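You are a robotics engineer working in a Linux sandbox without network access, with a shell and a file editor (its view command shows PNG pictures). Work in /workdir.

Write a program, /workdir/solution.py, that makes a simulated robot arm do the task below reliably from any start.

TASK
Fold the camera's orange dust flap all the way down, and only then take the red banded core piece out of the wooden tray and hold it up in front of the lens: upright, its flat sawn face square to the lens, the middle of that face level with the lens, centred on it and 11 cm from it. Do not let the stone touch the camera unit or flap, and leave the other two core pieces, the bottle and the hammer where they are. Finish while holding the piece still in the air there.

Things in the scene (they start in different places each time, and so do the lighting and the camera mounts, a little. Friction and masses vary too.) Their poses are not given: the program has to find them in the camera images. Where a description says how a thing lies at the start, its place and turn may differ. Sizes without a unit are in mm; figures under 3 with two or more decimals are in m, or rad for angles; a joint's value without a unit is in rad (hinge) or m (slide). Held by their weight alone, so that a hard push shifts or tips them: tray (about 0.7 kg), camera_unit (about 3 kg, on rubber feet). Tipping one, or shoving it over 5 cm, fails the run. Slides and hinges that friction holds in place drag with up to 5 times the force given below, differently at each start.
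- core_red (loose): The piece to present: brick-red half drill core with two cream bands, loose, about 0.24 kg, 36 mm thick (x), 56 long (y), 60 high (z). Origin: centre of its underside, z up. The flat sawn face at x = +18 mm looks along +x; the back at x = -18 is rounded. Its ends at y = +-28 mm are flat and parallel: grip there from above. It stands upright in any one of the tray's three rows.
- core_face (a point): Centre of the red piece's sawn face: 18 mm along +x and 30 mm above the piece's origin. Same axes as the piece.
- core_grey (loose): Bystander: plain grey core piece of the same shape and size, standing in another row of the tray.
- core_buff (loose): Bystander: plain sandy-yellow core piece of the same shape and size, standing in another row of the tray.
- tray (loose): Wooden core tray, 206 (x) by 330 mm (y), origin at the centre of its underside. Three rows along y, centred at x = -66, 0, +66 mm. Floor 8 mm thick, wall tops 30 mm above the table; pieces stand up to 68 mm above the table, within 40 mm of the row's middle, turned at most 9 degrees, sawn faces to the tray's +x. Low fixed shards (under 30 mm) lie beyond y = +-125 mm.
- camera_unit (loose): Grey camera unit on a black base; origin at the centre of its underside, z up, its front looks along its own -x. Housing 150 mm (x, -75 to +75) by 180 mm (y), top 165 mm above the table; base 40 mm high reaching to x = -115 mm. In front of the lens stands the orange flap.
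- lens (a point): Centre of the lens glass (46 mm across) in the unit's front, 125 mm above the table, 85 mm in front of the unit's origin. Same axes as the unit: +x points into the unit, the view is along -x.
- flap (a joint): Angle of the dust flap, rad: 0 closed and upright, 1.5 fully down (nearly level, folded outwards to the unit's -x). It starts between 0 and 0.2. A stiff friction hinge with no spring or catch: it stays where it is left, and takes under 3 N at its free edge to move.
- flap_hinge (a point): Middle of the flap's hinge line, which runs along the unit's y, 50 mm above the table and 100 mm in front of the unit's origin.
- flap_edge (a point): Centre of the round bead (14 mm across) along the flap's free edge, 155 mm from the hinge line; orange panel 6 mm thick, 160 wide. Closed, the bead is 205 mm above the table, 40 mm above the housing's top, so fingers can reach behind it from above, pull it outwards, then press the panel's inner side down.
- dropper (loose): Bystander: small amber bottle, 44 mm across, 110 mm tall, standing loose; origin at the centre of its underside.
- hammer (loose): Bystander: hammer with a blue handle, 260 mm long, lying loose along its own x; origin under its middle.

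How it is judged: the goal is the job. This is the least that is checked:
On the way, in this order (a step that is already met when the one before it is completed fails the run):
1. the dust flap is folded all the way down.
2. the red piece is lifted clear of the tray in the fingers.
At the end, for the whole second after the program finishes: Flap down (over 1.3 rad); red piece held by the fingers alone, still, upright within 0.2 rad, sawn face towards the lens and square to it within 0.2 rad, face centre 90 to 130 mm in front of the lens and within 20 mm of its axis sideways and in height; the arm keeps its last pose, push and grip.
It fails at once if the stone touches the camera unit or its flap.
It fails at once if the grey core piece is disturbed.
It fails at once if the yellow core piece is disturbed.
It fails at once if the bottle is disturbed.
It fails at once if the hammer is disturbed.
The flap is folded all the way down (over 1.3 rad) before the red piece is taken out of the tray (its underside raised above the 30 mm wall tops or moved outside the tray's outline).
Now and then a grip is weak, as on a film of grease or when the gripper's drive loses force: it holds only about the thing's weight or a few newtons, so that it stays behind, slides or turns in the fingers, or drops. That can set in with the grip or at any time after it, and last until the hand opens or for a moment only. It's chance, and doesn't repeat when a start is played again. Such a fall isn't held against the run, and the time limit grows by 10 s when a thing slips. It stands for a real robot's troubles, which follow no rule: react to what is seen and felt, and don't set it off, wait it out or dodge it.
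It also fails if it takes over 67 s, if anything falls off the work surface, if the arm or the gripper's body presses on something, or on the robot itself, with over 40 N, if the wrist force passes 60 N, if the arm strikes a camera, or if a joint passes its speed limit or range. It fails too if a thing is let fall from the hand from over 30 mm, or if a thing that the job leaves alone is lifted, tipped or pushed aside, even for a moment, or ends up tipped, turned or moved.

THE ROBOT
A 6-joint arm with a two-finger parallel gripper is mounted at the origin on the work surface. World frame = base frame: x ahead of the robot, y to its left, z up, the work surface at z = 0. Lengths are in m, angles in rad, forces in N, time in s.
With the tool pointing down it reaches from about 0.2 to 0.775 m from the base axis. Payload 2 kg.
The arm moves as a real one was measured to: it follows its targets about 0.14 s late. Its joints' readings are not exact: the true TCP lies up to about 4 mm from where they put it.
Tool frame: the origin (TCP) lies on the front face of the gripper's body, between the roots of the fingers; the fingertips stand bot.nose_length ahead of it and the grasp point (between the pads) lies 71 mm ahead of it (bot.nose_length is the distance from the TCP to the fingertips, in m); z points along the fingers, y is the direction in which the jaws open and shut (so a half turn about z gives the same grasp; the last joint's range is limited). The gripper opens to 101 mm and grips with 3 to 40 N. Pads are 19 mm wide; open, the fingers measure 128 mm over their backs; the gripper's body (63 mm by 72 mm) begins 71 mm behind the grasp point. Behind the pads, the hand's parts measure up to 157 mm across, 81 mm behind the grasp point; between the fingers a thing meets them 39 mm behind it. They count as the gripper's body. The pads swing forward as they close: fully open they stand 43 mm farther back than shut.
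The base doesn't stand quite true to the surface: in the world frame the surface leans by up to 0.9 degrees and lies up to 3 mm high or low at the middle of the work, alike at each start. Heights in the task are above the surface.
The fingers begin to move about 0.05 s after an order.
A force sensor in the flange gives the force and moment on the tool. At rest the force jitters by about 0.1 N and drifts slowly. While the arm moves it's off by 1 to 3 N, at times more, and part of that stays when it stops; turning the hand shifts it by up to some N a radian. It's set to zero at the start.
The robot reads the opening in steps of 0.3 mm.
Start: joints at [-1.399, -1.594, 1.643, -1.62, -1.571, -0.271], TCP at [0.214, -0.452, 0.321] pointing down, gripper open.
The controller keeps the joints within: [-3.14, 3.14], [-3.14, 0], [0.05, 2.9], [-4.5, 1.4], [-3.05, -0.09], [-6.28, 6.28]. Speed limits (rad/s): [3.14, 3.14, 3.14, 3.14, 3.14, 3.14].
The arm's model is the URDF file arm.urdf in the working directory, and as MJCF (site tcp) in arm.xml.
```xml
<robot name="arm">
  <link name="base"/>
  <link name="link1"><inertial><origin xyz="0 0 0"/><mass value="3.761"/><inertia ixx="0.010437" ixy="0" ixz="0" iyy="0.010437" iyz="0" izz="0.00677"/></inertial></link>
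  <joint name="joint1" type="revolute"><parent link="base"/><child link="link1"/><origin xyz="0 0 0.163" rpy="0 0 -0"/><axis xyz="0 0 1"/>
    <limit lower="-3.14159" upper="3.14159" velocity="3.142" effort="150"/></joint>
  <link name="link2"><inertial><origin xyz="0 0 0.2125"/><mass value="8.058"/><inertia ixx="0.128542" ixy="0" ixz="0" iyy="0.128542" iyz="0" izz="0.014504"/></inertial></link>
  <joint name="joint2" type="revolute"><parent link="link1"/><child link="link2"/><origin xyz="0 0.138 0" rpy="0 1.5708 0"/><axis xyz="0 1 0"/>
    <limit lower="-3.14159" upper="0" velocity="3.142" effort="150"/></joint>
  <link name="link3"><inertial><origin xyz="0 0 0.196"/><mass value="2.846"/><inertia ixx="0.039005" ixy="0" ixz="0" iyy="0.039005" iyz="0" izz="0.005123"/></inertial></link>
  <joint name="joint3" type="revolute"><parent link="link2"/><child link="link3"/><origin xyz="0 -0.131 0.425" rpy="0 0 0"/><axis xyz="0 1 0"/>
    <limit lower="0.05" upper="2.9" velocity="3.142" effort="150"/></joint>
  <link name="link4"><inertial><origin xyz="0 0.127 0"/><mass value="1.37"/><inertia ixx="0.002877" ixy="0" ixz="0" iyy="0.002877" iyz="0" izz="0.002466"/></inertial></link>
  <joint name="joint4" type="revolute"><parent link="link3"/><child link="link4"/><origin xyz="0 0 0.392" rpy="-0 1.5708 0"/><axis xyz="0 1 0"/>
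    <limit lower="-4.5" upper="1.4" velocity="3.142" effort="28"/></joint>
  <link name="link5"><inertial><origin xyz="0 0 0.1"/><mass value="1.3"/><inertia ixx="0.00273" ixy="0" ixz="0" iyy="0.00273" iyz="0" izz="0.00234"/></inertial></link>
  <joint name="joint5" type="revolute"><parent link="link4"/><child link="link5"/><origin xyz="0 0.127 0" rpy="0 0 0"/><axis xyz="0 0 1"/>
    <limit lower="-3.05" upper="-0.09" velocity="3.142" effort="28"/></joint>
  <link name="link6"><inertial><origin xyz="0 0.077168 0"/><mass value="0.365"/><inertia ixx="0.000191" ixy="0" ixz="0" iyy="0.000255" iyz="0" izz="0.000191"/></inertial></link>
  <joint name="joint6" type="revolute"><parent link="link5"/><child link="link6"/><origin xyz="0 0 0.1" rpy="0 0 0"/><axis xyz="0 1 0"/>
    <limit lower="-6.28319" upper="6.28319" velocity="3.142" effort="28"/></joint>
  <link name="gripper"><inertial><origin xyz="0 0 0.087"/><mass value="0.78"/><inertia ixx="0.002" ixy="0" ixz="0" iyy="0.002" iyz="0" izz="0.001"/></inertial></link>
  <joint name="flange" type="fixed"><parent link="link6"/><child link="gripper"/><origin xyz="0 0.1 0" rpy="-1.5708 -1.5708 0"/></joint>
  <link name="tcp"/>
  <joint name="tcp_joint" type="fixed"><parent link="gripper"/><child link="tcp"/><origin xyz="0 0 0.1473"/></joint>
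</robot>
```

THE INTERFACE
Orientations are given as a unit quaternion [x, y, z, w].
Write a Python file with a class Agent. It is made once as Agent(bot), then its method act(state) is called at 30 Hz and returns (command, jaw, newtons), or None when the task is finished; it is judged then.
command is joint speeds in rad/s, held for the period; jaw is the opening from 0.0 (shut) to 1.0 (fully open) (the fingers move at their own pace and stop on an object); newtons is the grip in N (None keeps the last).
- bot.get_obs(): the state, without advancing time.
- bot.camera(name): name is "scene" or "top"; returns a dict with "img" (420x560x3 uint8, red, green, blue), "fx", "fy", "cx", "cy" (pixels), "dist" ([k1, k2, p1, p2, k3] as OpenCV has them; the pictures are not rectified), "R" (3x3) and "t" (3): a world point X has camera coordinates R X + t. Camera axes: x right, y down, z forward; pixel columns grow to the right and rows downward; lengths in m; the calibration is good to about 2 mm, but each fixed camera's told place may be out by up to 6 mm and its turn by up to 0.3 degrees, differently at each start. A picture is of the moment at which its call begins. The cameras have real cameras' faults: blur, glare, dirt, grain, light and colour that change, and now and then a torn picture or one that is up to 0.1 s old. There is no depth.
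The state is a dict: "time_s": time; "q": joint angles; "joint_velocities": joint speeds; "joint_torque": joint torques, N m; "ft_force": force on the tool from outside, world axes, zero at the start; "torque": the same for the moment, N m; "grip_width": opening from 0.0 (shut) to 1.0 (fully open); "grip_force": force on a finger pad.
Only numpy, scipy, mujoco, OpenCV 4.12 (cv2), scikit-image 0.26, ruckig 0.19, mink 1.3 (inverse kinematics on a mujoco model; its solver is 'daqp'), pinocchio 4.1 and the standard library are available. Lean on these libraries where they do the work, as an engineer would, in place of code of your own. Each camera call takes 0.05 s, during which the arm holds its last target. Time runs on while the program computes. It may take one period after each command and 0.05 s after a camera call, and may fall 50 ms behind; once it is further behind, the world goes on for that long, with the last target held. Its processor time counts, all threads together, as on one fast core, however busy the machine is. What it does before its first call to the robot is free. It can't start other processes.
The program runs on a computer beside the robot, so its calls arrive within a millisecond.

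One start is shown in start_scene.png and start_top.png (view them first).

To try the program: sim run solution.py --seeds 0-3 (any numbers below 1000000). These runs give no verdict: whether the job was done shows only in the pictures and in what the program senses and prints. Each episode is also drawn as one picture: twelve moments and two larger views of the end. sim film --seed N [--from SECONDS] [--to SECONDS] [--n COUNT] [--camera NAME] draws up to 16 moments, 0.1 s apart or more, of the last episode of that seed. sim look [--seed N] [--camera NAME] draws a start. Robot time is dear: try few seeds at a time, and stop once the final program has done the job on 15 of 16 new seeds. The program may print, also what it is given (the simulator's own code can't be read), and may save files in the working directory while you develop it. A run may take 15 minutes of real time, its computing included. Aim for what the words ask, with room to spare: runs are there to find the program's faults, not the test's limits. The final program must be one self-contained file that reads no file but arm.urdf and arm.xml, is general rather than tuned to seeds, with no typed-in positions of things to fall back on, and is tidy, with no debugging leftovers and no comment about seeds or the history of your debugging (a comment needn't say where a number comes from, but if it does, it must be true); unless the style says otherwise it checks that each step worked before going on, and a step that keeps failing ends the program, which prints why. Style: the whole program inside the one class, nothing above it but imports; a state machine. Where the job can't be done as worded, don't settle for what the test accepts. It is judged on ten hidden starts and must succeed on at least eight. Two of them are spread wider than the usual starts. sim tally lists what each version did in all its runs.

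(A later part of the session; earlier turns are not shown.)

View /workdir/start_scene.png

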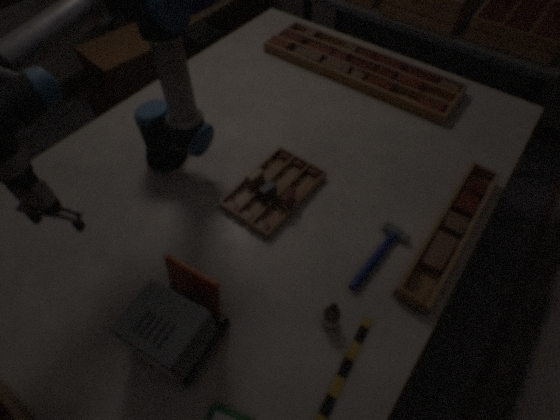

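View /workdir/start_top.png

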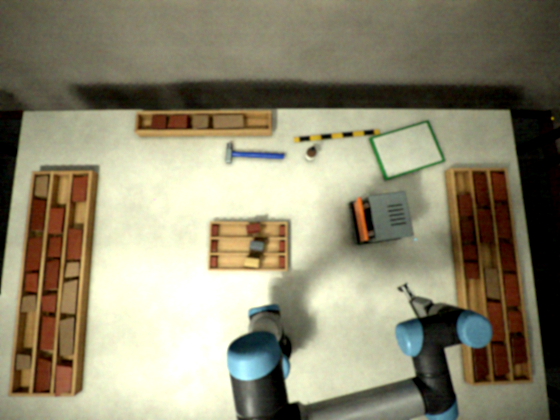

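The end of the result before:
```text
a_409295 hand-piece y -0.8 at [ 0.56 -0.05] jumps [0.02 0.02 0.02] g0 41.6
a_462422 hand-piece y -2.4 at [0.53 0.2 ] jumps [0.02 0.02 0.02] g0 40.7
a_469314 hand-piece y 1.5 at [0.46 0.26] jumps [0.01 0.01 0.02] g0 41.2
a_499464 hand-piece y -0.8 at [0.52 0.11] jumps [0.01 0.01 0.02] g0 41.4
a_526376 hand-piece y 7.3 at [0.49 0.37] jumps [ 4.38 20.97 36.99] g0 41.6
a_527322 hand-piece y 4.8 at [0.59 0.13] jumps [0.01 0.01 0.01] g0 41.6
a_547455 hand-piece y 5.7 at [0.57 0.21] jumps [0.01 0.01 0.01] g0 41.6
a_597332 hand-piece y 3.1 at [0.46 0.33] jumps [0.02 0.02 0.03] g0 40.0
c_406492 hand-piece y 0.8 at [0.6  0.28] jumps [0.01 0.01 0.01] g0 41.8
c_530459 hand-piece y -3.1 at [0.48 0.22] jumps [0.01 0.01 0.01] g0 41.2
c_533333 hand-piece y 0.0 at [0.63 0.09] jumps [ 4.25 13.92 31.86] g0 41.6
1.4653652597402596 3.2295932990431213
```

```bash
cd /workdir; python - <<'E'
s=open('solution.py').read()
s=s.replace("(18, 60), (-2, 60), (-18, 45), (-18, 15), (-2, 0)","(18, 60), (-6, 60), (-18, 43), (-18, 17), (-6, 0)").replace("(0, 8 - len(p))","(0, 6 - len(p))")
s=s.replace('''        return self.mesh(list(enumerate(self.prism(self.PROFILE, -half, half),
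                                        self.FIRST_PIECE_LABEL)))''','''        faces = list(zip((12, 13, 14, 15, 14, 13, 16, 16), self.prism(self.PROFILE, -half, half)))
        for z in (.014, .034):
            band = self.box(-.006, .018, -half, half, z, z + .012)
            faces += [(17, band[0]), (18, band[4]), (18, band[5])]
        return self.mesh(faces)''').replace("WOOD_LABELS, SHARD_LABELS, FIRST_PIECE_LABEL = (1, 2, 3, 8), (4, 5), 12","WOOD_LABELS, SHARD_LABELS, FLAP_LABELS = (1, 2, 3, 8), (4, 5), (9, 10, 11)")
open('solution.py','w').write(s)
E
NF=10 python ev.py > ev.out; grep -c None ev.out; python - <<'E'
import re,numpy as np
P=np.array([[float(x) for x in re.search(r'P\[([^]]*)\]',l).group(1).split()] for l in open('/workdir/ev.out')])
x=P[:,0]-.066*np.round(P[:,0]/.066);print(x.mean(),x.std(),np.sort(x)[[0,1,-2,-1]],P[:,2].std())
E
cat > drop.txt <<'E'

_B=Agent
class Agent(_B):
    t0=None
    def act(s,st):
        r=super().act(st)
        if r is None: return r
        if s.state=='carry' and s.t0 is None:
            s.t0=st['time_s']+.5+(int(s.unit[0]*1e5)%100)/100*2.3; print('drop at',s.t0)
        if s.t0 and s.t0<st['time_s']<s.t0+.2: return r[0],.7,r[2]
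        return r
    def state_find_piece(s):
        if s.visits['find_piece']>1:
            yield from s.go_to_lookout();s.look();return 'done'
        return (yield from super().state_find_piece())
E
(cat solution.py; echo "RUN='d'"; cat hook.txt drop.txt) > dev.py; sim run dev.py --seeds 31,33 | grep -v '^  printed' | sed 's/(forces smoothed.*limit)//'
```

```text
0
-0.001696428571428571 0.002808912110568424 [-0.007 -0.007  0.004  0.005] 0.07357392289461015
seed 31: ran (25.7 s, 0.73 s of it while the program computed)
  peaks : {'wrist_N': 11.53, 'joint_speed': 0.48}
    log d_595403
    0.0 survey [ 0.596 -0.403 -1.585  0.141] [0.006 0.   ]
    11.4 check_flap [ 0.597 -0.403 -1.579  1.498] [0.006 0.   ]
    17.5 grasp [0.491 0.156 0.242] [0.567 0.112 0.008]
    drop at 19.139699999999998
    21.8 s, carry: the piece slipped out of the fingers
    Done.
    width 22.3-86.0 force 0.0-51.9 Fz end -0.3
seed 33: ran (26.17 s, 0.67 s of it while the program computed)
  peaks : {'wrist_N': 14.46, 'joint_speed': 0.52}
    log d_560333
    0.0 survey [ 0.561 -0.333 -1.711  0.121] [ 0.001 -0.001]
    11.4 check_flap [ 0.562 -0.333 -1.706  1.506] [ 0.001 -0.   ]
    17.6 grasp [ 0.535  0.232 -0.152] [0.464 0.234 0.006]
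    drop at 19.6283
    22.2 s, carry: the piece slipped out of the fingers
    Done.
    width 22.3-86.0 force 0.0-42.0 Fz end 0.1
seed 31 drawn, picture: /workdir/pics/film_90_31.png
seed 33 drawn, picture: /workdir/pics/film_90_33.png
2 run
```

```bash
cd /workdir; sim run dev.py --seeds 34-36,40-42 | grep -E 'seed.*:|drop at|log|carry'; cat > dz.py <<'E'
import glob,cv2,sys,pickle,numpy as np
from inh import *
ims=[]
for f in sorted(glob.glob('logs/d_*.pics')):
    P=pickle.load(open(f,'rb'));L=pickle.load(open(f[:-4]+'log','rb'));l=[l for l in L if l['tag']=='carry' and abs(l['grip_width']*101-56)>3][0]
    T=l['tcp']@np.linalg.inv(P[-1]['hold']);T=s.at_height(T,0.02)
    for p in P[-2:]:
        im=overlay(getview(p),[(s.piece_mesh,T)],(0,0),440,36,lines=False);cv2.putText(im,f[5:-5],(5,20),0,.6,(0,255,0),2);ims.append(im)
sheet(ims,'b.png')
E
python dz.py
```

View /workdir/b.png

```text
seed 34: ran (25.13 s, 0.63 s of it while the program computed)
    log d_399381
    drop at 18.841
    21.5 s, carry: the piece slipped out of the fingers
seed 35: ran (24.7 s, 0.67 s of it while the program computed)
    log d_434442
    drop at 18.212
    20.8 s, carry: the piece slipped out of the fingers
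seed 36: ran (24.92 s, 0.76 s of it while the program computed)
    log d_421486
    drop at 17.885
    20.5 s, carry: the piece slipped out of the fingers
seed 40: ran (25.56 s, 0.82 s of it while the program computed)
    log d_535459
    drop at 19.2223
    21.8 s, carry: the piece slipped out of the fingers
seed 41: ran (25.77 s, 0.67 s of it while the program computed)
    log d_531298
    drop at 19.3997
    22.0 s, carry: the piece slipped out of the fingers
seed 42: ran (24.42 s, 0.69 s of it while the program computed)
    log d_538470
    drop at 17.5583
    20.4 s, carry: the piece slipped out of the fingers
seed 34 drawn, picture: /workdir/pics/film_96_34.png
seed 35 drawn, picture: /workdir/pics/film_96_35.png
seed 36 drawn, picture: /workdir/pics/film_96_36.png
seed 40 drawn, picture: /workdir/pics/film_96_40.png
seed 41 drawn, picture: /workdir/pics/film_96_41.png
seed 42 drawn, picture: /workdir/pics/film_96_42.png
```

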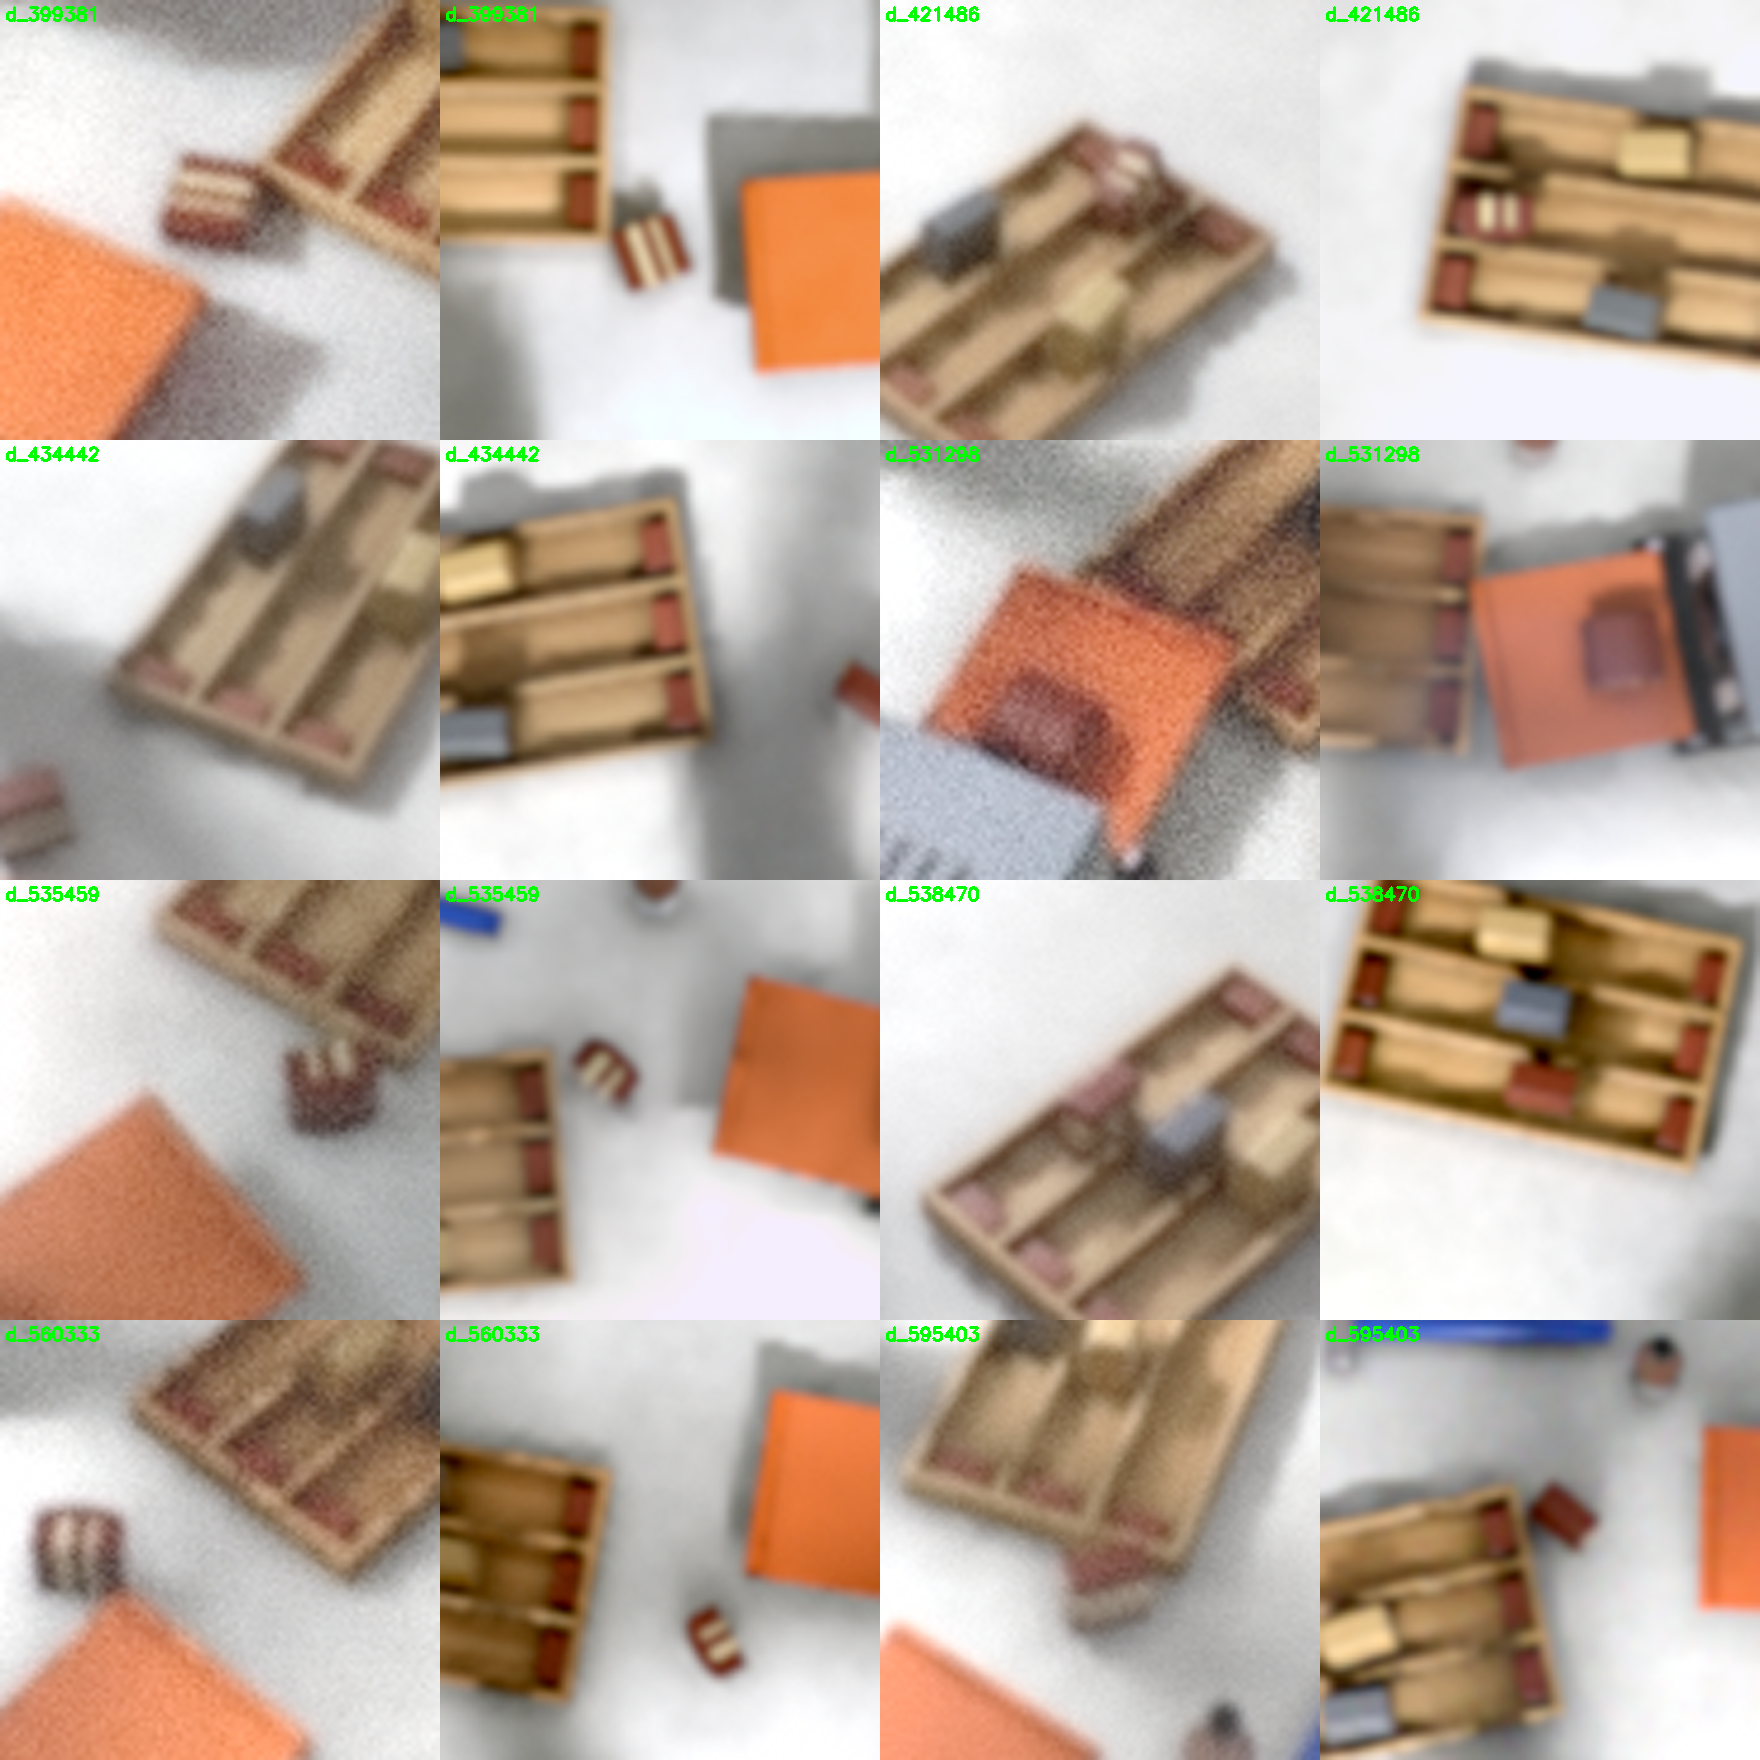

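```bash
cd /workdir; cat > show.txt <<'E'

_B=Agent
class Agent(_B):
    def state_inspect(s):
        now=s.tcp(s.target)@np.linalg.inv(s.hold)
        yield from s.move(s.at_height(now,.3)@s.hold,.3)
        yield from s.move(s.shifted([.66,-.33,.56],[0,0,-.65])@s.shifted(0,[0,-.85,0])@s.hold,.2);yield from s.wait(.4);s.FRAMES={'scene':20,'top':4};s.look();yield
        return 'done'
E
(cat solution.py; echo "RUN='s'"; cat hook.txt show.txt) > dev.py; sim run dev.py --seeds 6 | head -3; python - <<'E'
from inh import *
p=pickle.load(open(glob.glob('logs/s_*.pics')[0],'rb'))[-2];v=getview(p);P=p['tcp']@np.linalg.inv(p['hold'])
ims=[overlay(v,[(s.piece_mesh,P)],(0,0),600,14,lines=l) for l in(0,1)]
Z,Y=np.meshgrid(np.arange(.075,-.015,-.00015),np.arange(-.045,.045,.00015),indexing='ij')
r=s.sample(v,v['img'],s.apply(P,np.stack([Z*0+.018,Y,Z],-1)))[:600,:600];ims.append(np.clip(r[:,:,::-1]*230,0,255).astype(np.uint8))
for z,c in zip(Z[:600:10,0],r[::10,200:400].mean(1)):print('%.1f:%.2f'%(z*1000,c[1]),end=' ')
sheet(ims,'b.png',3)
E
```

View /workdir/b.png

```text
seed 6: ran (26.32 s, 0.62 s of it while the program computed)
  peaks (forces smoothed over 0.04 s; joint_speed as a share of its limit): {'wrist_N': 9.06, 'joint_speed': 0.53}
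  printed:
75.0:1.03 73.5:1.05 72.0:1.07 70.5:1.08 69.0:1.09 67.5:1.09 66.0:1.06 64.5:0.96 63.0:0.79 61.5:0.59 60.0:0.42 58.5:0.33 57.0:0.29 55.5:0.28 54.0:0.27 52.5:0.27 51.0:0.28 49.5:0.30 48.0:0.39 46.5:0.49 45.0:0.57 43.5:0.63 42.0:0.67 40.5:0.67 39.0:0.64 37.5:0.59 36.0:0.51 34.5:0.43 33.0:0.34 31.5:0.28 30.0:0.28 28.5:0.34 27.0:0.44 25.5:0.53 24.0:0.60 22.5:0.62 21.0:0.58 19.5:0.50 18.0:0.41 16.5:0.31 15.0:0.26 13.5:0.25 12.0:0.25 10.5:0.25 9.0:0.25 7.5:0.26 6.0:0.29 4.5:0.40 3.0:0.59 1.5:0.80 0.0:0.98 -1.5:1.09 -3.0:1.13 -4.5:1.12 -6.0:1.11 -7.5:1.08 -9.0:1.05 -10.5:1.02 -12.0:0.97 -13.5:0.93
```

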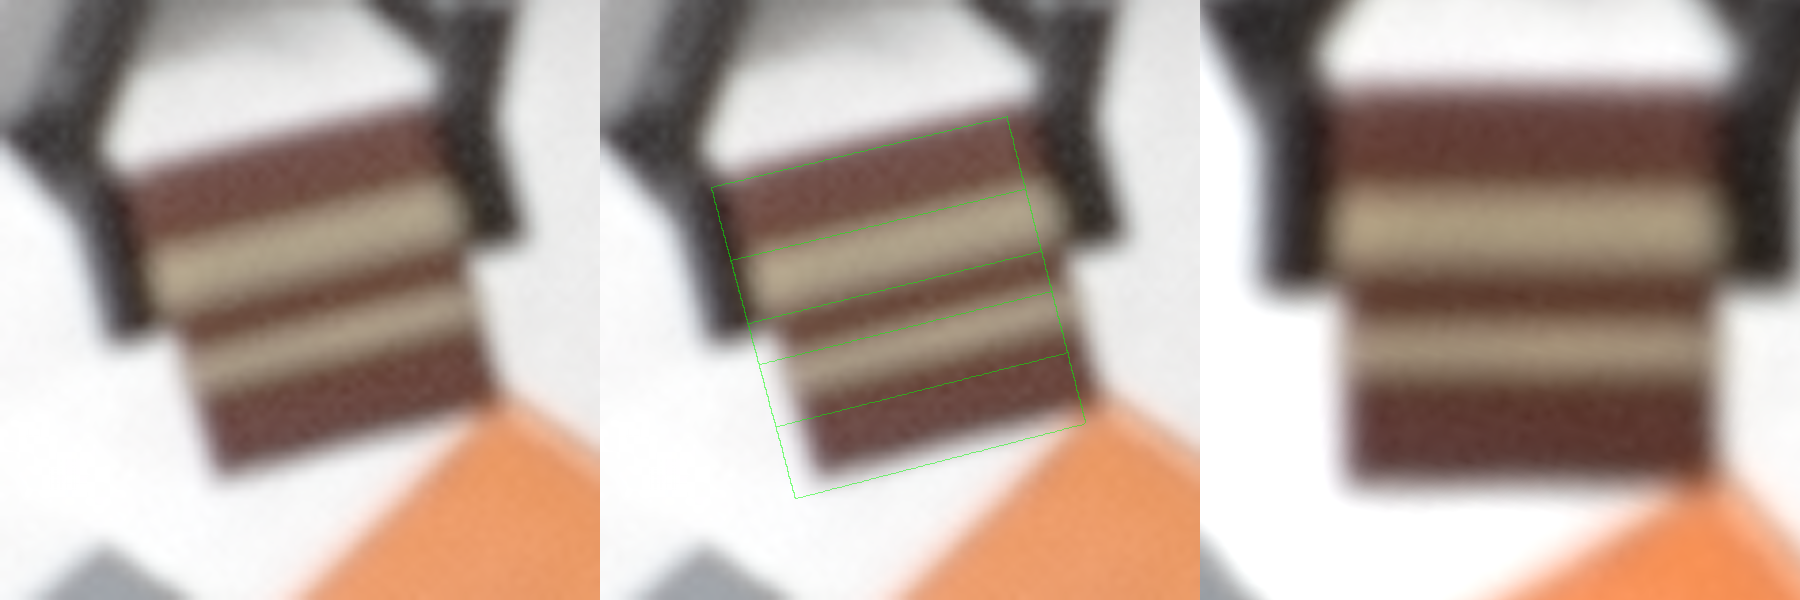

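```bash
cd /workdir; python - <<'E'
s=open('solution.py').read()
def rep(a,b,n=1):
    global s
    assert a in s,a
    s=s.replace(a,b)
rep('''        for z in (.014, .034):
            band = self.box(-.006, .018, -half, half, z, z + .012)''','''        for z0, z1 in self.BANDS:
            band = self.box(-.006, .018, -half, half, z0, z1)''')
rep("half = self.PIECE_LENGTH / 2\n        faces","half = self.PIECE_SIZE[1] / 2\n        faces")
rep('''    PIECE_LENGTH = 0.056
''','''    BANDS = ((0.0165, 0.0245), (0.033, 0.045))
    PIECE_SIZE = (0.036, 0.056, 0.060)
    CENTRE = np.array([0.002, 0.0, 0.030])
''')
rep('''    GRIP = np.array([0.002, 0.0, 0.018])    # where the tips would be if the fingers were shut
''','')
rep("< self.PIECE_LENGTH / 2, 1 / 36","< self.PIECE_SIZE[1] / 2, 1 / 36")
rep('''    APPROACH_OPENING = 0.086
    PAD_HALF_WIDTH = 0.0095
''','''    PAD_HALF_WIDTH = 0.0095
    FINGER_THICKNESS = 0.0135
    # Openings, and roughly how far back the fingertips have swung at each.
    TIP_SWING = ((0, 0.036, 0.056, 0.076, 0.090, 0.101), (0, 0.004, 0.010, 0.018, 0.028, 0.043))
    FIRM_GRIP, LIGHT_GRIP = 40.0, 6.0
    MAX_TILT = np.radians(45)
''')
rep('''TRIES = {"survey": 3, "fold": 3, "check_flap": 5, "find_piece": 6, "grasp": 4}''','''TRIES = {"survey": 3, "fold": 3, "check_flap": 5, "find_piece": 7, "grasp": 5}''')
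rep('''WOOD_LABELS, SHARD_LABELS, FLAP_LABELS = (1, 2, 3, 8), (4, 5), (9, 10, 11)''','''WOOD_LABELS, SHARD_LABELS, FLAP_LABELS = (1, 2, 3, 8), (4, 5), (9, 10, 11)
    RED_LABELS, BAND_LABELS = (12, 13, 14, 15, 16), (17, 18)''')
rep('''        self.unit = self.unit_skew = self.tray = self.tray_skew = self.piece = self.hold = None
''','''        self.unit = self.unit_skew = None       # x, y, yaw, flap angle; see seen_by() for skews
        self.tray = self.tray_skew = None       # x, y, yaw
        self.piece = None                       # where the piece was last seen at rest
        self.red_row = None                     # the row it came from
        self.left_at = None                     # where the hand last had it, if outside its row
        self.hold = self.held_width = None      # the tool's pose on the piece; the width gripped
        self.steady_force = self.last_force = 0.0
''')
rep('''            self.lookout = self.tcp(self.target)
''','''            self.lookout = self.target.q
''')
rep('''        self.jaw = self.APPROACH_OPENING / self.FULL_OPENING
        yield from self.go_to_lookout()
        self.views = self.look()
        unit, skew''','''        self.jaw = 0.8
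        yield from self.go_to_lookout()
        self.views = self.look()
        unit, skew''')
a=s.index("    def state_find_piece(self):");b=s.index("    def bump(self")
s=s[:a]+'''    def state_find_piece(self):
        """Find the tray and the red piece."""
        if self.views is None:
            yield from self.go_to_lookout()
            self.views = self.look()
        tray, skew, good = self.search_tray()
        if good:
            self.tray, self.tray_skew = tray, skew
        if self.tray is None:
            piece = None
        elif self.left_at is None:
            piece = self.search_rows()
        else:
            piece = self.search_anywhere(self.left_at)
        self.views = None
        if piece is None:
            missing = "the tray" if self.tray is None else "the red piece"
            return self.setback(missing + " was not recognised", "find_piece")
        self.piece = piece
        if self.red_row is None:
            self.red_row = min(self.ROWS, key=lambda x: abs(x - self.in_tray(piece[:3, 3])[0]))
        return "grasp"

    def state_grasp(self):
        """Take the piece: by its ends if it stands, otherwise so that it can be stood up."""
        plan = self.plan_grasp()
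        if plan is None:
            return self.setback("there is no room for the fingers at the piece", "find_piece")
        grip, self.held_width, opening = plan
        self.jaw, self.newtons = opening / self.FULL_OPENING, self.FIRM_GRIP
        near = grip @ self.shifted([0, 0, -0.035])
        yield from self.move(self.at_travel_height(near), 0.5)
        if ((yield from self.move(near, 0.3, stop=self.bump()))
                or (yield from self.move(grip, 0.05, stop=self.pressed(6.0)))):
            yield from self.move(near)
            yield from self.rise()
            return self.setback("the fingers landed on something", "find_piece")
        yield from self.set_opening(self.held_width - 0.008)
        self.jaw = 0.0
        yield from self.wait(0.25)
        self.hold = np.linalg.inv(self.piece) @ grip
        if self.lost():
            yield from self.let_go()
            return self.setback("the fingers did not close squarely on the piece", "find_piece")
        if self.obs["grip_force"] < 0.6 * self.FIRM_GRIP:
            yield from self.let_go()
            return self.setback("the grip is weak", "grasp")
        return "carry" if self.stands(self.piece) else "put_down"

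    def state_carry(self):
        """Lift the piece and bring it in front of the lens."""
        goal = self.on_surface(*self.unit[:3]) @ self.shifted(self.FACE_GOAL - self.FACE)
        lifted = self.at_height(self.piece, self.CARRY_HEIGHT)
        self.steady_force = self.last_force = self.obs["grip_force"]
        for pose, speed in ((lifted, 0.2), (self.at_height(goal, self.CARRY_HEIGHT), 0.3), (goal, 0.1)):
            if (yield from self.move(pose @ self.hold, speed, stop=self.slipped)):
                return self.setback("the piece slipped", "put_down")
        return "inspect"

    def state_inspect(self):
        """Let the arm settle, and make sure the piece is still where the fingers took it."""
        for _ in self.wait(0.4):
            if self.slipped():
                return self.setback("the piece slipped", "put_down")
            yield
        self.look(["scene"])
        yield
        if self.slipped():
            return self.setback("the piece slipped", "put_down")
        return "done"

    def state_put_down(self):
        """Stand the piece down to grip it afresh: back in its row, or else on the bare table."""
        back_in_row = self.left_at is None
        spot = self.piece if back_in_row else self.plan_spot()
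        yield from self.wait(0.2)
        route = [(self.raised(spot, 0.032), 0.2)]
        if np.linalg.norm((self.held_piece() - spot)[:2, 3]) > 0.005:
            height = self.CARRY_HEIGHT + self.CENTRE[2]
            route[:0] = [(self.raised(pose, height - self.apply(pose, self.CENTRE)[2]), 0.3)
                         for pose in (self.held_piece(), spot)]
        elif self.held_piece()[2, 3] < spot[2, 3] + 0.032:
            route = []
        for pose, speed in route:
            if (yield from self.move(pose @ self.hold, speed, stop=self.lost)):
                break
        if self.lost():
            self.left_at = self.held_piece()
            yield from self.let_go()
            return self.setback("the piece fell from the fingers", "find_piece")
        # A light grip lets the piece yield and level itself as it meets the floor.
        self.newtons = self.LIGHT_GRIP
        yield from self.wait(0.15)
        yield from self.move(self.raised(spot, -0.001) @ self.hold, 0.02, stop=self.pressed(15.0))
        yield from self.wait(0.15)
        self.left_at = None if back_in_row and not self.lost() else spot
        yield from self.let_go()
        return "find_piece"

    # ------------------------------------------------------------------ planning

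    def stands(self, piece):
        return piece[2, 2] > 0.98

    def in_tray(self, points):
        return self.apply(np.linalg.inv(self.on_surface(*self.tray)), points)

    def in_unit(self, points):
        return self.apply(np.linalg.inv(self.on_surface(*self.unit[:3])), points)

    def flap_top(self, x):
        """Height of the folded flap's upper side at the unit's x."""
        return self.HINGE[2] + 0.003 + (self.HINGE[0] - x) / np.tan(self.unit[3])

    def support(self, points):
        """Height above the table of what a thing at each point would rest on."""
        (tx, ty, _), (ux, uy, _) = (np.moveaxis(f(points), -1, 0) for f in (self.in_tray, self.in_unit))
        return np.select([(abs(ux + 0.18) < 0.08) & (abs(uy) < 0.08),
                          (abs(tx) < 0.103) & (abs(ty) < 0.165)], [self.flap_top(ux), self.TRAY_FLOOR])

    def obstacle_height(self, points):
        """Height at each point of the unit, the flap, the tray or where the other pieces stand."""
        (tx, ty, _), (ux, uy, _) = (np.moveaxis(f(points), -1, 0) for f in (self.in_tray, self.in_unit))
        others = np.any([abs(tx - row) < 0.032 for row in self.ROWS if row != self.red_row], 0)
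        return np.select([(abs(ux + 0.01) < 0.095) & (abs(uy) < 0.1),
                          others & (abs(ty) < 0.078),
                          (abs(ux + 0.18) < 0.087) & (abs(uy) < 0.085),
                          (abs(tx) < 0.107) & (abs(ty) < 0.169)],
                         [0.175, 0.072, self.flap_top(ux) + 0.005, 0.033], 0.005)

    def hand_fits(self, pose, width, opening):
        """Whether the hand can reach the pose, closing from opening to width, without collision."""
        boxes = [(0.032, 0.036, 0.0), (0.04, 0.04, -0.07), (0.05, 0.05, -0.15), (0.06, 0.06, -0.22)]
        for gap in (width, opening):
            tips = self.nose - np.interp(gap, *self.TIP_SWING)
            boxes += [(self.PAD_HALF_WIDTH, gap / 2 + out, tips - back) for out, back in
                      ((0, 0), (self.FINGER_THICKNESS, 0), (self.FINGER_THICKNESS, 0.02), (0.03, 0.045))]
        corners = np.array([(i * x, j * y, z - backed_off) for x, y, z in boxes
                            for i in (-1, 1) for j in (-1, 1) for backed_off in (0, 0.035)])
        x, y, z = (points := self.apply(pose, corners)).T
        wrist = np.linalg.norm(self.apply(pose, [0, 0, -0.25])[:2])
        return 0.26 < wrist < 0.79 and np.all(z > self.surface(x, y) + self.obstacle_height(points))

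    def righting(self, piece):
        """The level axis (0 or 1, the piece's own) to turn it upright about, that axis, the angle."""
        up = piece[2, :3]
        index = int(abs(up[0]) >= abs(up[1]) or abs(up[2]) > 0.98)
        sense = 1.0 if np.cross(piece[:3, 2], [0, 0, 1]) @ piece[:3, index] >= 0 else -1.0
        return index, sense * piece[:3, index], np.arccos(np.clip(up[2], -1, 1))

    def plan_grasp(self):
        """The best grip that has room: (tool pose, width gripped, opening), or None."""
        index, axis, angle = self.righting(self.piece)
        if self.stands(self.piece):
            ways = [(index, self.piece[:3, 2], 0.002)]
        else:
            half_turn = Rotation.from_rotvec(-min(angle / 2, self.MAX_TILT) * axis)
            ways = [(index, half_turn.apply([0, 0, 1]), 0.006)]
            ways += [(i, np.array([0, 0, 1.0]), 0.006) for i in (1, 0, 2) if abs(self.piece[2, i]) < 0.3]
        for index, outward, deepest in ways:
            width = self.PIECE_SIZE[index]
            across = np.cross(outward, self.piece[:3, index])
            across /= np.linalg.norm(across)
            frame = self.shifted(self.apply(self.piece, self.CENTRE))
            frame[:3, :3] = np.c_[-across, np.cross(across, outward), outward]
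            for depth in deepest - np.arange(5) * 0.004:
                pose = self.hand_at(frame, [0, 0, -depth - np.interp(width, *self.TIP_SWING)])
                for opening in (width + 0.030, width + 0.018):
                    if self.hand_fits(pose, width, opening):
                        return pose, width, opening
        return None

    def plan_spot(self):
        """A pose for the held piece on bare table: upright if the hand can tilt that far."""
        _, axis, angle = self.righting(self.piece)
        turned = self.piece
        for turn in (angle, np.pi / 2) if angle > np.pi / 2 + 0.2 else (angle,):
            trial = self.shifted(0, turn * axis) @ self.piece
            if (trial @ self.hold)[2, 2] < -np.cos(self.MAX_TILT + 0.15):
                turned = trial
                break
        options = []
        for x, y in self.bare_places:
            for yaw in np.arange(-3, 4) * 0.6:
                spot = self.resting(self.shifted(0, [0, 0, yaw]) @ turned, x, y, 0.0)
                if self.hand_fits(spot @ self.hold, self.held_width, self.held_width + 0.03):
                    options.append((np.linalg.norm((spot - self.held_piece())[:2, 3]) + 0.1 * abs(yaw), spot))
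        return min(options, key=lambda option: option[0])[1] if options else self.piece

    def resting(self, turned, x, y, height):
        """The piece, turned as given, with its centre over (x, y) and its lowest point at a height."""
        pose = self.shifted(0)
        pose[:3, :3] = turned[:3, :3]
        lowest = self.apply(pose, self.piece_mesh[1])[..., 2].min()
        pose[:3, 3] = *([x, y] - self.apply(pose, self.CENTRE)[:2]), self.surface(x, y) + height - lowest
        return pose

    # ------------------------------------------------------------------ feeling

    def opening(self):
        return self.obs["grip_width"] * self.FULL_OPENING

    def held_piece(self):
        return self.tcp(self.target) @ np.linalg.inv(self.hold)

    def lost(self):
        return abs(self.opening() - self.held_width) > 0.004

    def slipped(self):
        """The force on the pads is very steady in the air, unless the piece moves between them."""
        force = self.obs["grip_force"]
        jump, self.last_force = abs(force - self.last_force), force
        height = (self.tcp(self.measured) @ np.linalg.inv(self.hold) - self.piece)[2, 3]
        return (self.lost() or abs(force - self.steady_force) > 8.0
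                or (height > 0.006 and jump > 0.6))

'''+s[b:]
rep('''        if not np.allclose(self.tcp(self.target), self.lookout, atol=1e-3):
            yield from self.move(self.lookout, 0.5)
            yield from self.wait(0.2)
''','''        start = self.target.q
        way = self.lookout - start
        posed = mink.Configuration(self.target.model)

        def path(u):
            posed.update(start + u * way)
            return self.tcp(posed)

        if np.abs(way).max() > 0.01:
            yield from self.follow(path, np.abs(way).max(), 1.4, 3.0)
            yield from self.wait(0.2)
''')
rep('''        yield from self.set_opening(self.APPROACH_OPENING)
        yield from self.rise()''','''        if self.opening() > self.held_width - 0.004:
            yield from self.set_opening(self.opening() + 0.018)
            yield from self.wait(0.1)
            yield from self.move(self.tcp(self.target) @ self.shifted([0, 0, -0.035]))
        yield from self.rise()
        self.jaw = 0.8''')
rep('''            local = self.apply(np.linalg.inv(self.on_surface(*self.unit[:3])), grid)
''','''            local = self.in_unit(grid)
''')
rep('''        steps gives a just visible change of each parameter. Returns p, the skew and the
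        share of each view's detail that the drawing explains.''','''        steps gives a just visible change of each parameter. Returns p, the skew and a
        logarithmic measure of the misfit that is left.''')
rep("hessian, gradient, explained = 1e-3 * np.eye(len(steps)), np.zeros(len(steps)), []","hessian, gradient, misfit = 1e-3 * np.eye(len(steps)), np.zeros(len(steps)), 0.0")
rep("explained.append(1 - (error ** 2).sum() / (((seen @ whiten) ** 2).sum() + 1e-9))","misfit += np.linalg.slogdet(spread)[1]")
rep("return x[:n], x[n:], np.array(explained)","return x[:n], x[n:], misfit")
rep("        self.dbg = score.max(), rival\n","")
s+='''
    def piece_evidence(self, view):
        """Like red_evidence, but on the orange flap the piece shows as the less vivid colour."""
        evidence, trust = self.red_evidence(view)
        parts = self.unit_parts(self.unit, view)
        window = self.window(view, parts, self.unit_skew, 8)
        flap = self.coverage(view, parts, self.unit_skew, window)[..., self.FLAP_LABELS].sum(-1)
        warm = self.crop(view["warm"], window)
        dull = np.clip(3 * (1 - warm / np.median(warm[flap > 0.9])), 0, 1)
        part = self.crop(evidence, window)
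        part[:] = np.where(flap > 0.97, dull, part * (flap < 0.03))
        return evidence, trust

    def search_anywhere(self, last):
        """The pose of the red piece, however it has come to rest near the pose it last had."""
        evidence, trust = zip(*map(self.piece_evidence, self.views))
        skew = self.tray_skew

        def seen(maps, points):
            return np.average([self.sample(view, image, points + self.seen_by(view, skew))
                               for view, image in zip(self.views, maps)], 0, trust)

        grid = self.plane(0.04, 0.004)
        grid[..., 2] += self.support(grid)
        blob = seen([cv2.GaussianBlur(e, (0, 0), 4) for e in evidence], grid)
        blob[np.linalg.norm(grid[..., :2] - last[:2, 3], axis=-1) > 0.3] = 0
        self.dbg = [blob.max()]
        if blob.max() < 0.15:
            return None
        place = grid.reshape(-1, 3)[blob.argmax()]
        floor = float(self.support(place))
        reach = [(self.mesh([(1, f) for f in self.box(*[-0.036, 0.036] * 3)]), self.shifted(place))]
        windows = [self.window(view, reach, skew, 2) for view in self.views]

        # Every way of resting, at every yaw, is matched against the red evidence.
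        quarter = np.pi / 2
        rests = [(0, 0), (0, quarter), (0, -quarter), (quarter, 0), (-quarter, 0), (0, np.pi)]
        floors = [floor]
        if floor == self.TRAY_FLOOR:
            rests += [(0, quarter / 2), (0, -quarter / 2)]
            floors += [0.027]
        nudges = np.stack([*self.turned_grid(6, 0.003, 0), np.zeros((13, 13))], -1)
        guesses = []
        for rest, yaw, height in itertools.product(rests, np.radians(np.arange(0, 360, 20)), floors):
            pose = self.resting(self.shifted(0, [0, 0, yaw]) @ self.shifted(0, [*rest, 0]),
                                *place[:2], height)
            scores = []
            for view, image, (u, v, w, h) in zip(self.views, evidence, windows):
                cover = self.coverage(view, [(self.piece_mesh, pose)], skew, (u, v, w, h))
                padded = cv2.copyMakeBorder(image, *[8] * 4, cv2.BORDER_CONSTANT)
                match = cv2.matchTemplate(self.crop(padded, (u, v, w + 16, h + 16)),
                                          cover[..., self.RED_LABELS].sum(-1), cv2.TM_CCOEFF_NORMED)
                at = self.project(view, place + nudges) - self.project(view, place) + 8
                scores.append(cv2.remap(match, np.float32(at), None, cv2.INTER_LINEAR))
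            score = np.average(scores, 0, trust)
            guesses.append((score.max(), rest, self.shifted(nudges.reshape(-1, 3)[score.argmax()]) @ pose))
        guesses.sort(key=lambda guess: -guess[0])

        # The best guesses are fitted to the pictures; a small turn from the last pose is likelier.
        shortlist = []
        for guess in guesses:
            if all(self.angle_between(guess[2], other[2]) > 0.7 for other in shortlist):
                shortlist.append(guess)
        fitted = []
        for match, rest, pose in shortlist[:10]:
            pose, misfit = self.settle(pose, windows)
            cost = misfit - 2 * match + 0.05 * self.angle_between(pose, last) + 0.1 * (rest in rests[5:])
            fitted.append((cost, pose))
            self.dbg.append((cost, misfit, match, rest, pose))
        return min(fitted, key=lambda f: f[0])[1]

    @staticmethod
    def angle_between(a, b):
        return Rotation.from_matrix(a[:3, :3] @ b[:3, :3].T).magnitude()

    def settle(self, pose, windows):
        """Fit the place and yaw of a resting piece. Returns the pose and the misfit."""
        centre = self.apply(pose, self.CENTRE)

        def moved(p):
            return self.shifted(centre + [p[0], p[1], 0], [0, 0, p[2]]) @ self.shifted(-centre) @ pose

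        def model(p, view):
            unit = [((labels + self.BAND_LABELS[-1], faces), at)
                    for (labels, faces), at in self.unit_parts(self.unit, view)]
            return self.tray_parts(self.tray, view) + unit + [(self.piece_mesh, moved(p))]

        p, _, misfit = self.fit(model, np.zeros(3), [0.0015, 0.0015, 0.06], self.tray_skew, False, windows, 5)
        return moved(p), misfit

    def find_bare_places(self):
        """Places within easy reach where both cameras see nothing but table all round."""
        step = 0.01
        grid = self.plane(0, step)
        clutter = sum(self.sample(view, np.abs(self.detail(cv2.GaussianBlur(view["img"], (0, 0), 1.5))).sum(-1), grid)
                      for view in self.views)
        clutter = cv2.dilate(clutter, cv2.getStructuringElement(cv2.MORPH_ELLIPSE, (19, 19)))
        places, clutter = grid[::4, ::4].reshape(-1, 3), clutter[::4, ::4].ravel()
        radius = np.linalg.norm(places[:, :2], axis=1)
        usable = (radius > 0.33) & (radius < 0.62) & (places[:, 0] > 0.25) & (abs(places[:, 1]) < 0.55)
        return places[usable][np.argsort(clutter[usable])[:12], :2]
'''
rep("import cv2\n","import itertools\n\nimport cv2\n")
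open('solution.py','w').write(s)
E
sed -i 's/{np.array(s.dbg)} //' ev.py
cat > ta.py <<'E'
import os;os.environ['OMP_NUM_THREADS']=os.environ['OPENBLAS_NUM_THREADS']='1'
from inh import *;import time
from multiprocessing import Pool
np.set_printoptions(precision=2,suppress=True,linewidth=220)
def one(f):
    P=pickle.load(open(f,'rb'));L=pickle.load(open(f[:-4]+'log','rb'));l=[l for l in L if l['tag']=='carry' and abs(l['grip_width']*101-56)>3][0]
    p=P[-1];last=l['tcp']@np.linalg.inv(p['hold']);s.views=[getview(q) for q in P[-2:]];s.unit,s.unit_skew=p['unit'],p['unit_skew'];s.tray,s.tray_skew,g=s.search_tray()
    t=time.process_time();R=s.search_anywhere(last);t=time.process_time()-t
    txt=f'{f} {g} blob {s.dbg[0]:.2f} t {t:.1f}\n';c0=min(d[1] for d in s.dbg[1:])
    for d in sorted(s.dbg[1:],key=lambda d:d[0])[:4]:txt+=f'   cost {d[0]-c0:.3f} misfit {d[1]-c0:.3f} ncc {d[2]:.3f} up {d[4][2,:3]} z->{d[4][:3,2]} x->{d[4][:3,0]} ang {s.angle_between(d[4],last):.2f}\n'
    s.piece=R;s.red_row=min(s.ROWS,key=lambda x:abs(x-s.in_tray(p['piece'][:3,3])[0]));s.target.update(L[0]['q']);g=s.plan_grasp()
    txt+=f'   grasp {None if g is None else (g[0][:3,2],g[1:],(np.linalg.inv(R)@g[0])[:3,3]*1000)} bare {s.find_bare_places()[:5].ravel()}'
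    return txt,[overlay(v,[(s.piece_mesh,R)],s.tray_skew,300,10) for v in s.views]
R=Pool(4).map(one,sorted(glob.glob('logs/d_*.pics')))
for r in R:print(r[0])
sheet(sum([r[1] for r in R],[]),'b.png',6)
E
python ta.py
```

View /workdir/b.png

```text
logs/d_399381.pics True blob 0.46 t 0.4
   cost -1.058 misfit 0.061 ncc 0.573 up [0. 0. 1.] z->[0. 0. 1.] x->[ 0.05 -1.    0.  ] ang 0.55
   cost -0.890 misfit 0.000 ncc 0.574 up [-0.  0. -1.] z->[-0.  0. -1.] x->[ 0.06 -1.   -0.  ] ang 3.14
   cost -0.558 misfit 0.390 ncc 0.602 up [-0.  0. -1.] z->[ 0. -0. -1.] x->[-0.04  1.   -0.  ] ang 3.13
   cost -0.505 misfit 0.425 ncc 0.534 up [0. 1. 0.] z->[1.   0.07 0.  ] x->[-0.07  1.    0.  ] ang 2.78
   grasp None bare [0.26 0.42 0.3  0.46 0.3  0.54 0.3  0.5  0.34 0.5 ]
logs/d_421486.pics True blob 0.45 t 0.6
   cost -1.282 misfit 0.000 ncc 0.681 up [ 0. -1.  0.] z->[-0.1  1.   0. ] x->[1.  0.1 0. ] ang 1.58
   cost -0.685 misfit 0.597 ncc 0.681 up [0. 1. 0.] z->[ 0.13 -0.99  0.  ] x->[0.99 0.13 0.  ] ang 1.61
   cost -0.135 misfit 0.856 ncc 0.569 up [0. 1. 0.] z->[-0.09  1.    0.  ] x->[-1.   -0.09  0.  ] ang 2.94
   cost 0.207 misfit 1.186 ncc 0.562 up [ 0. -1.  0.] z->[ 0.14 -0.99  0.  ] x->[-0.99 -0.14  0.  ] ang 2.91
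   grasp (array([ 0.07, -0.7 , -0.71]), (0.036, 0.066), array([  2.  , -53.88,  83.88])) bare [ 0.58 -0.06  0.58 -0.1   0.58 -0.14  0.54 -0.1   0.54 -0.06]
logs/d_434442.pics True blob 0.67 t 0.3
   cost -1.747 misfit 0.000 ncc 0.885 up [0. 0. 1.] z->[0. 0. 1.] x->[ 0.82 -0.57  0.  ] ang 0.46
   cost -1.429 misfit 0.087 ncc 0.886 up [-0.  0. -1.] z->[-0.  0. -1.] x->[ 0.84 -0.54 -0.  ] ang 3.13
   cost -0.754 misfit 0.882 ncc 0.885 up [0. 0. 1.] z->[0. 0. 1.] x->[-0.82  0.57  0.  ] ang 2.67
   cost -0.580 misfit 0.934 ncc 0.885 up [-0.  0. -1.] z->[ 0. -0. -1.] x->[-0.82  0.57 -0.  ] ang 3.14
   grasp (array([ 0.,  0., -1.]), (0.056, 0.086), array([  2. ,   0. , 104.2])) bare [ 0.26  0.54  0.3   0.54  0.3   0.5   0.26  0.5   0.58 -0.1 ]
logs/d_531298.pics True blob 0.80 t 0.4
   cost -1.680 misfit 0.000 ncc 0.880 up [-1.  0.  0.] z->[ 0.14 -0.99  0.  ] x->[ 0. -0. -1.] ang 1.58
   cost -1.608 misfit 0.000 ncc 0.881 up [-1.  0.  0.] z->[-0.15  0.99  0.  ] x->[-0.  0. -1.] ang 3.08
   cost -1.371 misfit 0.344 ncc 0.909 up [-1.  0.  0.] z->[0.99 0.15 0.  ] x->[ 0.  0. -1.] ang 2.05
   cost -1.363 misfit 0.347 ncc 0.909 up [-1.  0.  0.] z->[-0.99 -0.15  0.  ] x->[-0. -0. -1.] ang 2.15
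   grasp (array([ 0.,  0., -1.]), (0.056, 0.086), array([-68.2,  -0. ,  30. ])) bare [0.34 0.5  0.34 0.42 0.34 0.46 0.3  0.42 0.3  0.54]
logs/d_535459.pics True blob 0.48 t 0.4
   cost -1.576 misfit 0.000 ncc 0.858 up [0. 1. 0.] z->[0.67 0.74 0.  ] x->[-0.74  0.67  0.  ] ang 2.80
   cost -0.216 misfit 1.327 ncc 0.842 up [ 0. -1.  0.] z->[-0.67 -0.74  0.  ] x->[-0.74  0.67  0.  ] ang 2.81
   cost 2.672 misfit 4.055 ncc 0.759 up [0. 0. 1.] z->[0. 0. 1.] x->[-0.72  0.69  0.  ] ang 2.69
   cost 2.770 misfit 4.234 ncc 0.743 up [0. 0. 1.] z->[0. 0. 1.] x->[ 0.72 -0.7   0.  ] ang 0.44
   grasp (array([-0.47, -0.52, -0.71]), (0.036, 0.05399999999999999), array([ 2.  , 53.88, 83.88])) bare [ 0.3  -0.18  0.3  -0.22  0.26 -0.3   0.26 -0.26  0.26 -0.22]
logs/d_538470.pics True blob 0.71 t 0.6
   cost -1.812 misfit 0.000 ncc 0.907 up [0. 0. 1.] z->[0. 0. 1.] x->[ 0.98 -0.21  0.  ] ang 0.05
   cost -1.500 misfit 0.066 ncc 0.911 up [-0.  0. -1.] z->[-0.  0. -1.] x->[ 0.98 -0.2  -0.  ] ang 3.13
   cost -1.299 misfit 0.305 ncc 0.880 up [0. 0. 1.] z->[0. 0. 1.] x->[-0.98  0.18  0.  ] ang 3.12
   cost -1.201 misfit 0.308 ncc 0.883 up [-0.  0. -1.] z->[ 0. -0. -1.] x->[-0.98  0.18 -0.  ] ang 3.14
   grasp (array([ 0.,  0., -1.]), (0.056, 0.086), array([  2. ,   0. , 104.2])) bare [0.34 0.3  0.34 0.34 0.34 0.38 0.34 0.42 0.38 0.38]
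logs/d_560333.pics True blob 0.24 t 0.3
   cost -1.517 misfit 0.000 ncc 0.798 up [0. 1. 0.] z->[-0.86 -0.51  0.  ] x->[ 0.51 -0.86  0.  ] ang 1.58
   cost -0.713 misfit 0.764 ncc 0.777 up [ 0. -1.  0.] z->[0.86 0.51 0.  ] x->[ 0.51 -0.86  0.  ] ang 1.57
   cost 2.441 misfit 3.601 ncc 0.656 up [ 0. -1.  0.] z->[-0.86 -0.51  0.  ] x->[-0.51  0.86  0.  ] ang 3.06
   cost 2.527 misfit 3.961 ncc 0.720 up [0. 0. 1.] z->[0. 0. 1.] x->[ 0.51 -0.86  0.  ] ang 0.13
   grasp (array([ 0.61,  0.36, -0.71]), (0.036, 0.066), array([ 2.  , 53.88, 83.88])) bare [ 0.26  0.54  0.26  0.5   0.3   0.46  0.3   0.5   0.26 -0.26]
logs/d_595403.pics True blob 0.71 t 0.4
   cost -1.766 misfit 0.036 ncc 0.905 up [0. 0. 1.] z->[0. 0. 1.] x->[ 0.81 -0.59  0.  ] ang 0.17
   cost -1.568 misfit 0.000 ncc 0.913 up [-0.  0. -1.] z->[-0.  0. -1.] x->[ 0.81 -0.58 -0.  ] ang 3.13
   cost -0.385 misfit 1.210 ncc 0.874 up [0. 0. 1.] z->[0. 0. 1.] x->[-0.86  0.5   0.  ] ang 3.08
   cost -0.179 misfit 1.314 ncc 0.875 up [-0.  0. -1.] z->[ 0. -0. -1.] x->[-0.85  0.52 -0.  ] ang 3.14
   grasp (array([ 0.,  0., -1.]), (0.056, 0.086), array([  2. ,   0. , 112.2])) bare [0.26 0.42 0.3  0.46 0.3  0.54 0.3  0.5  0.34 0.5 ]
```

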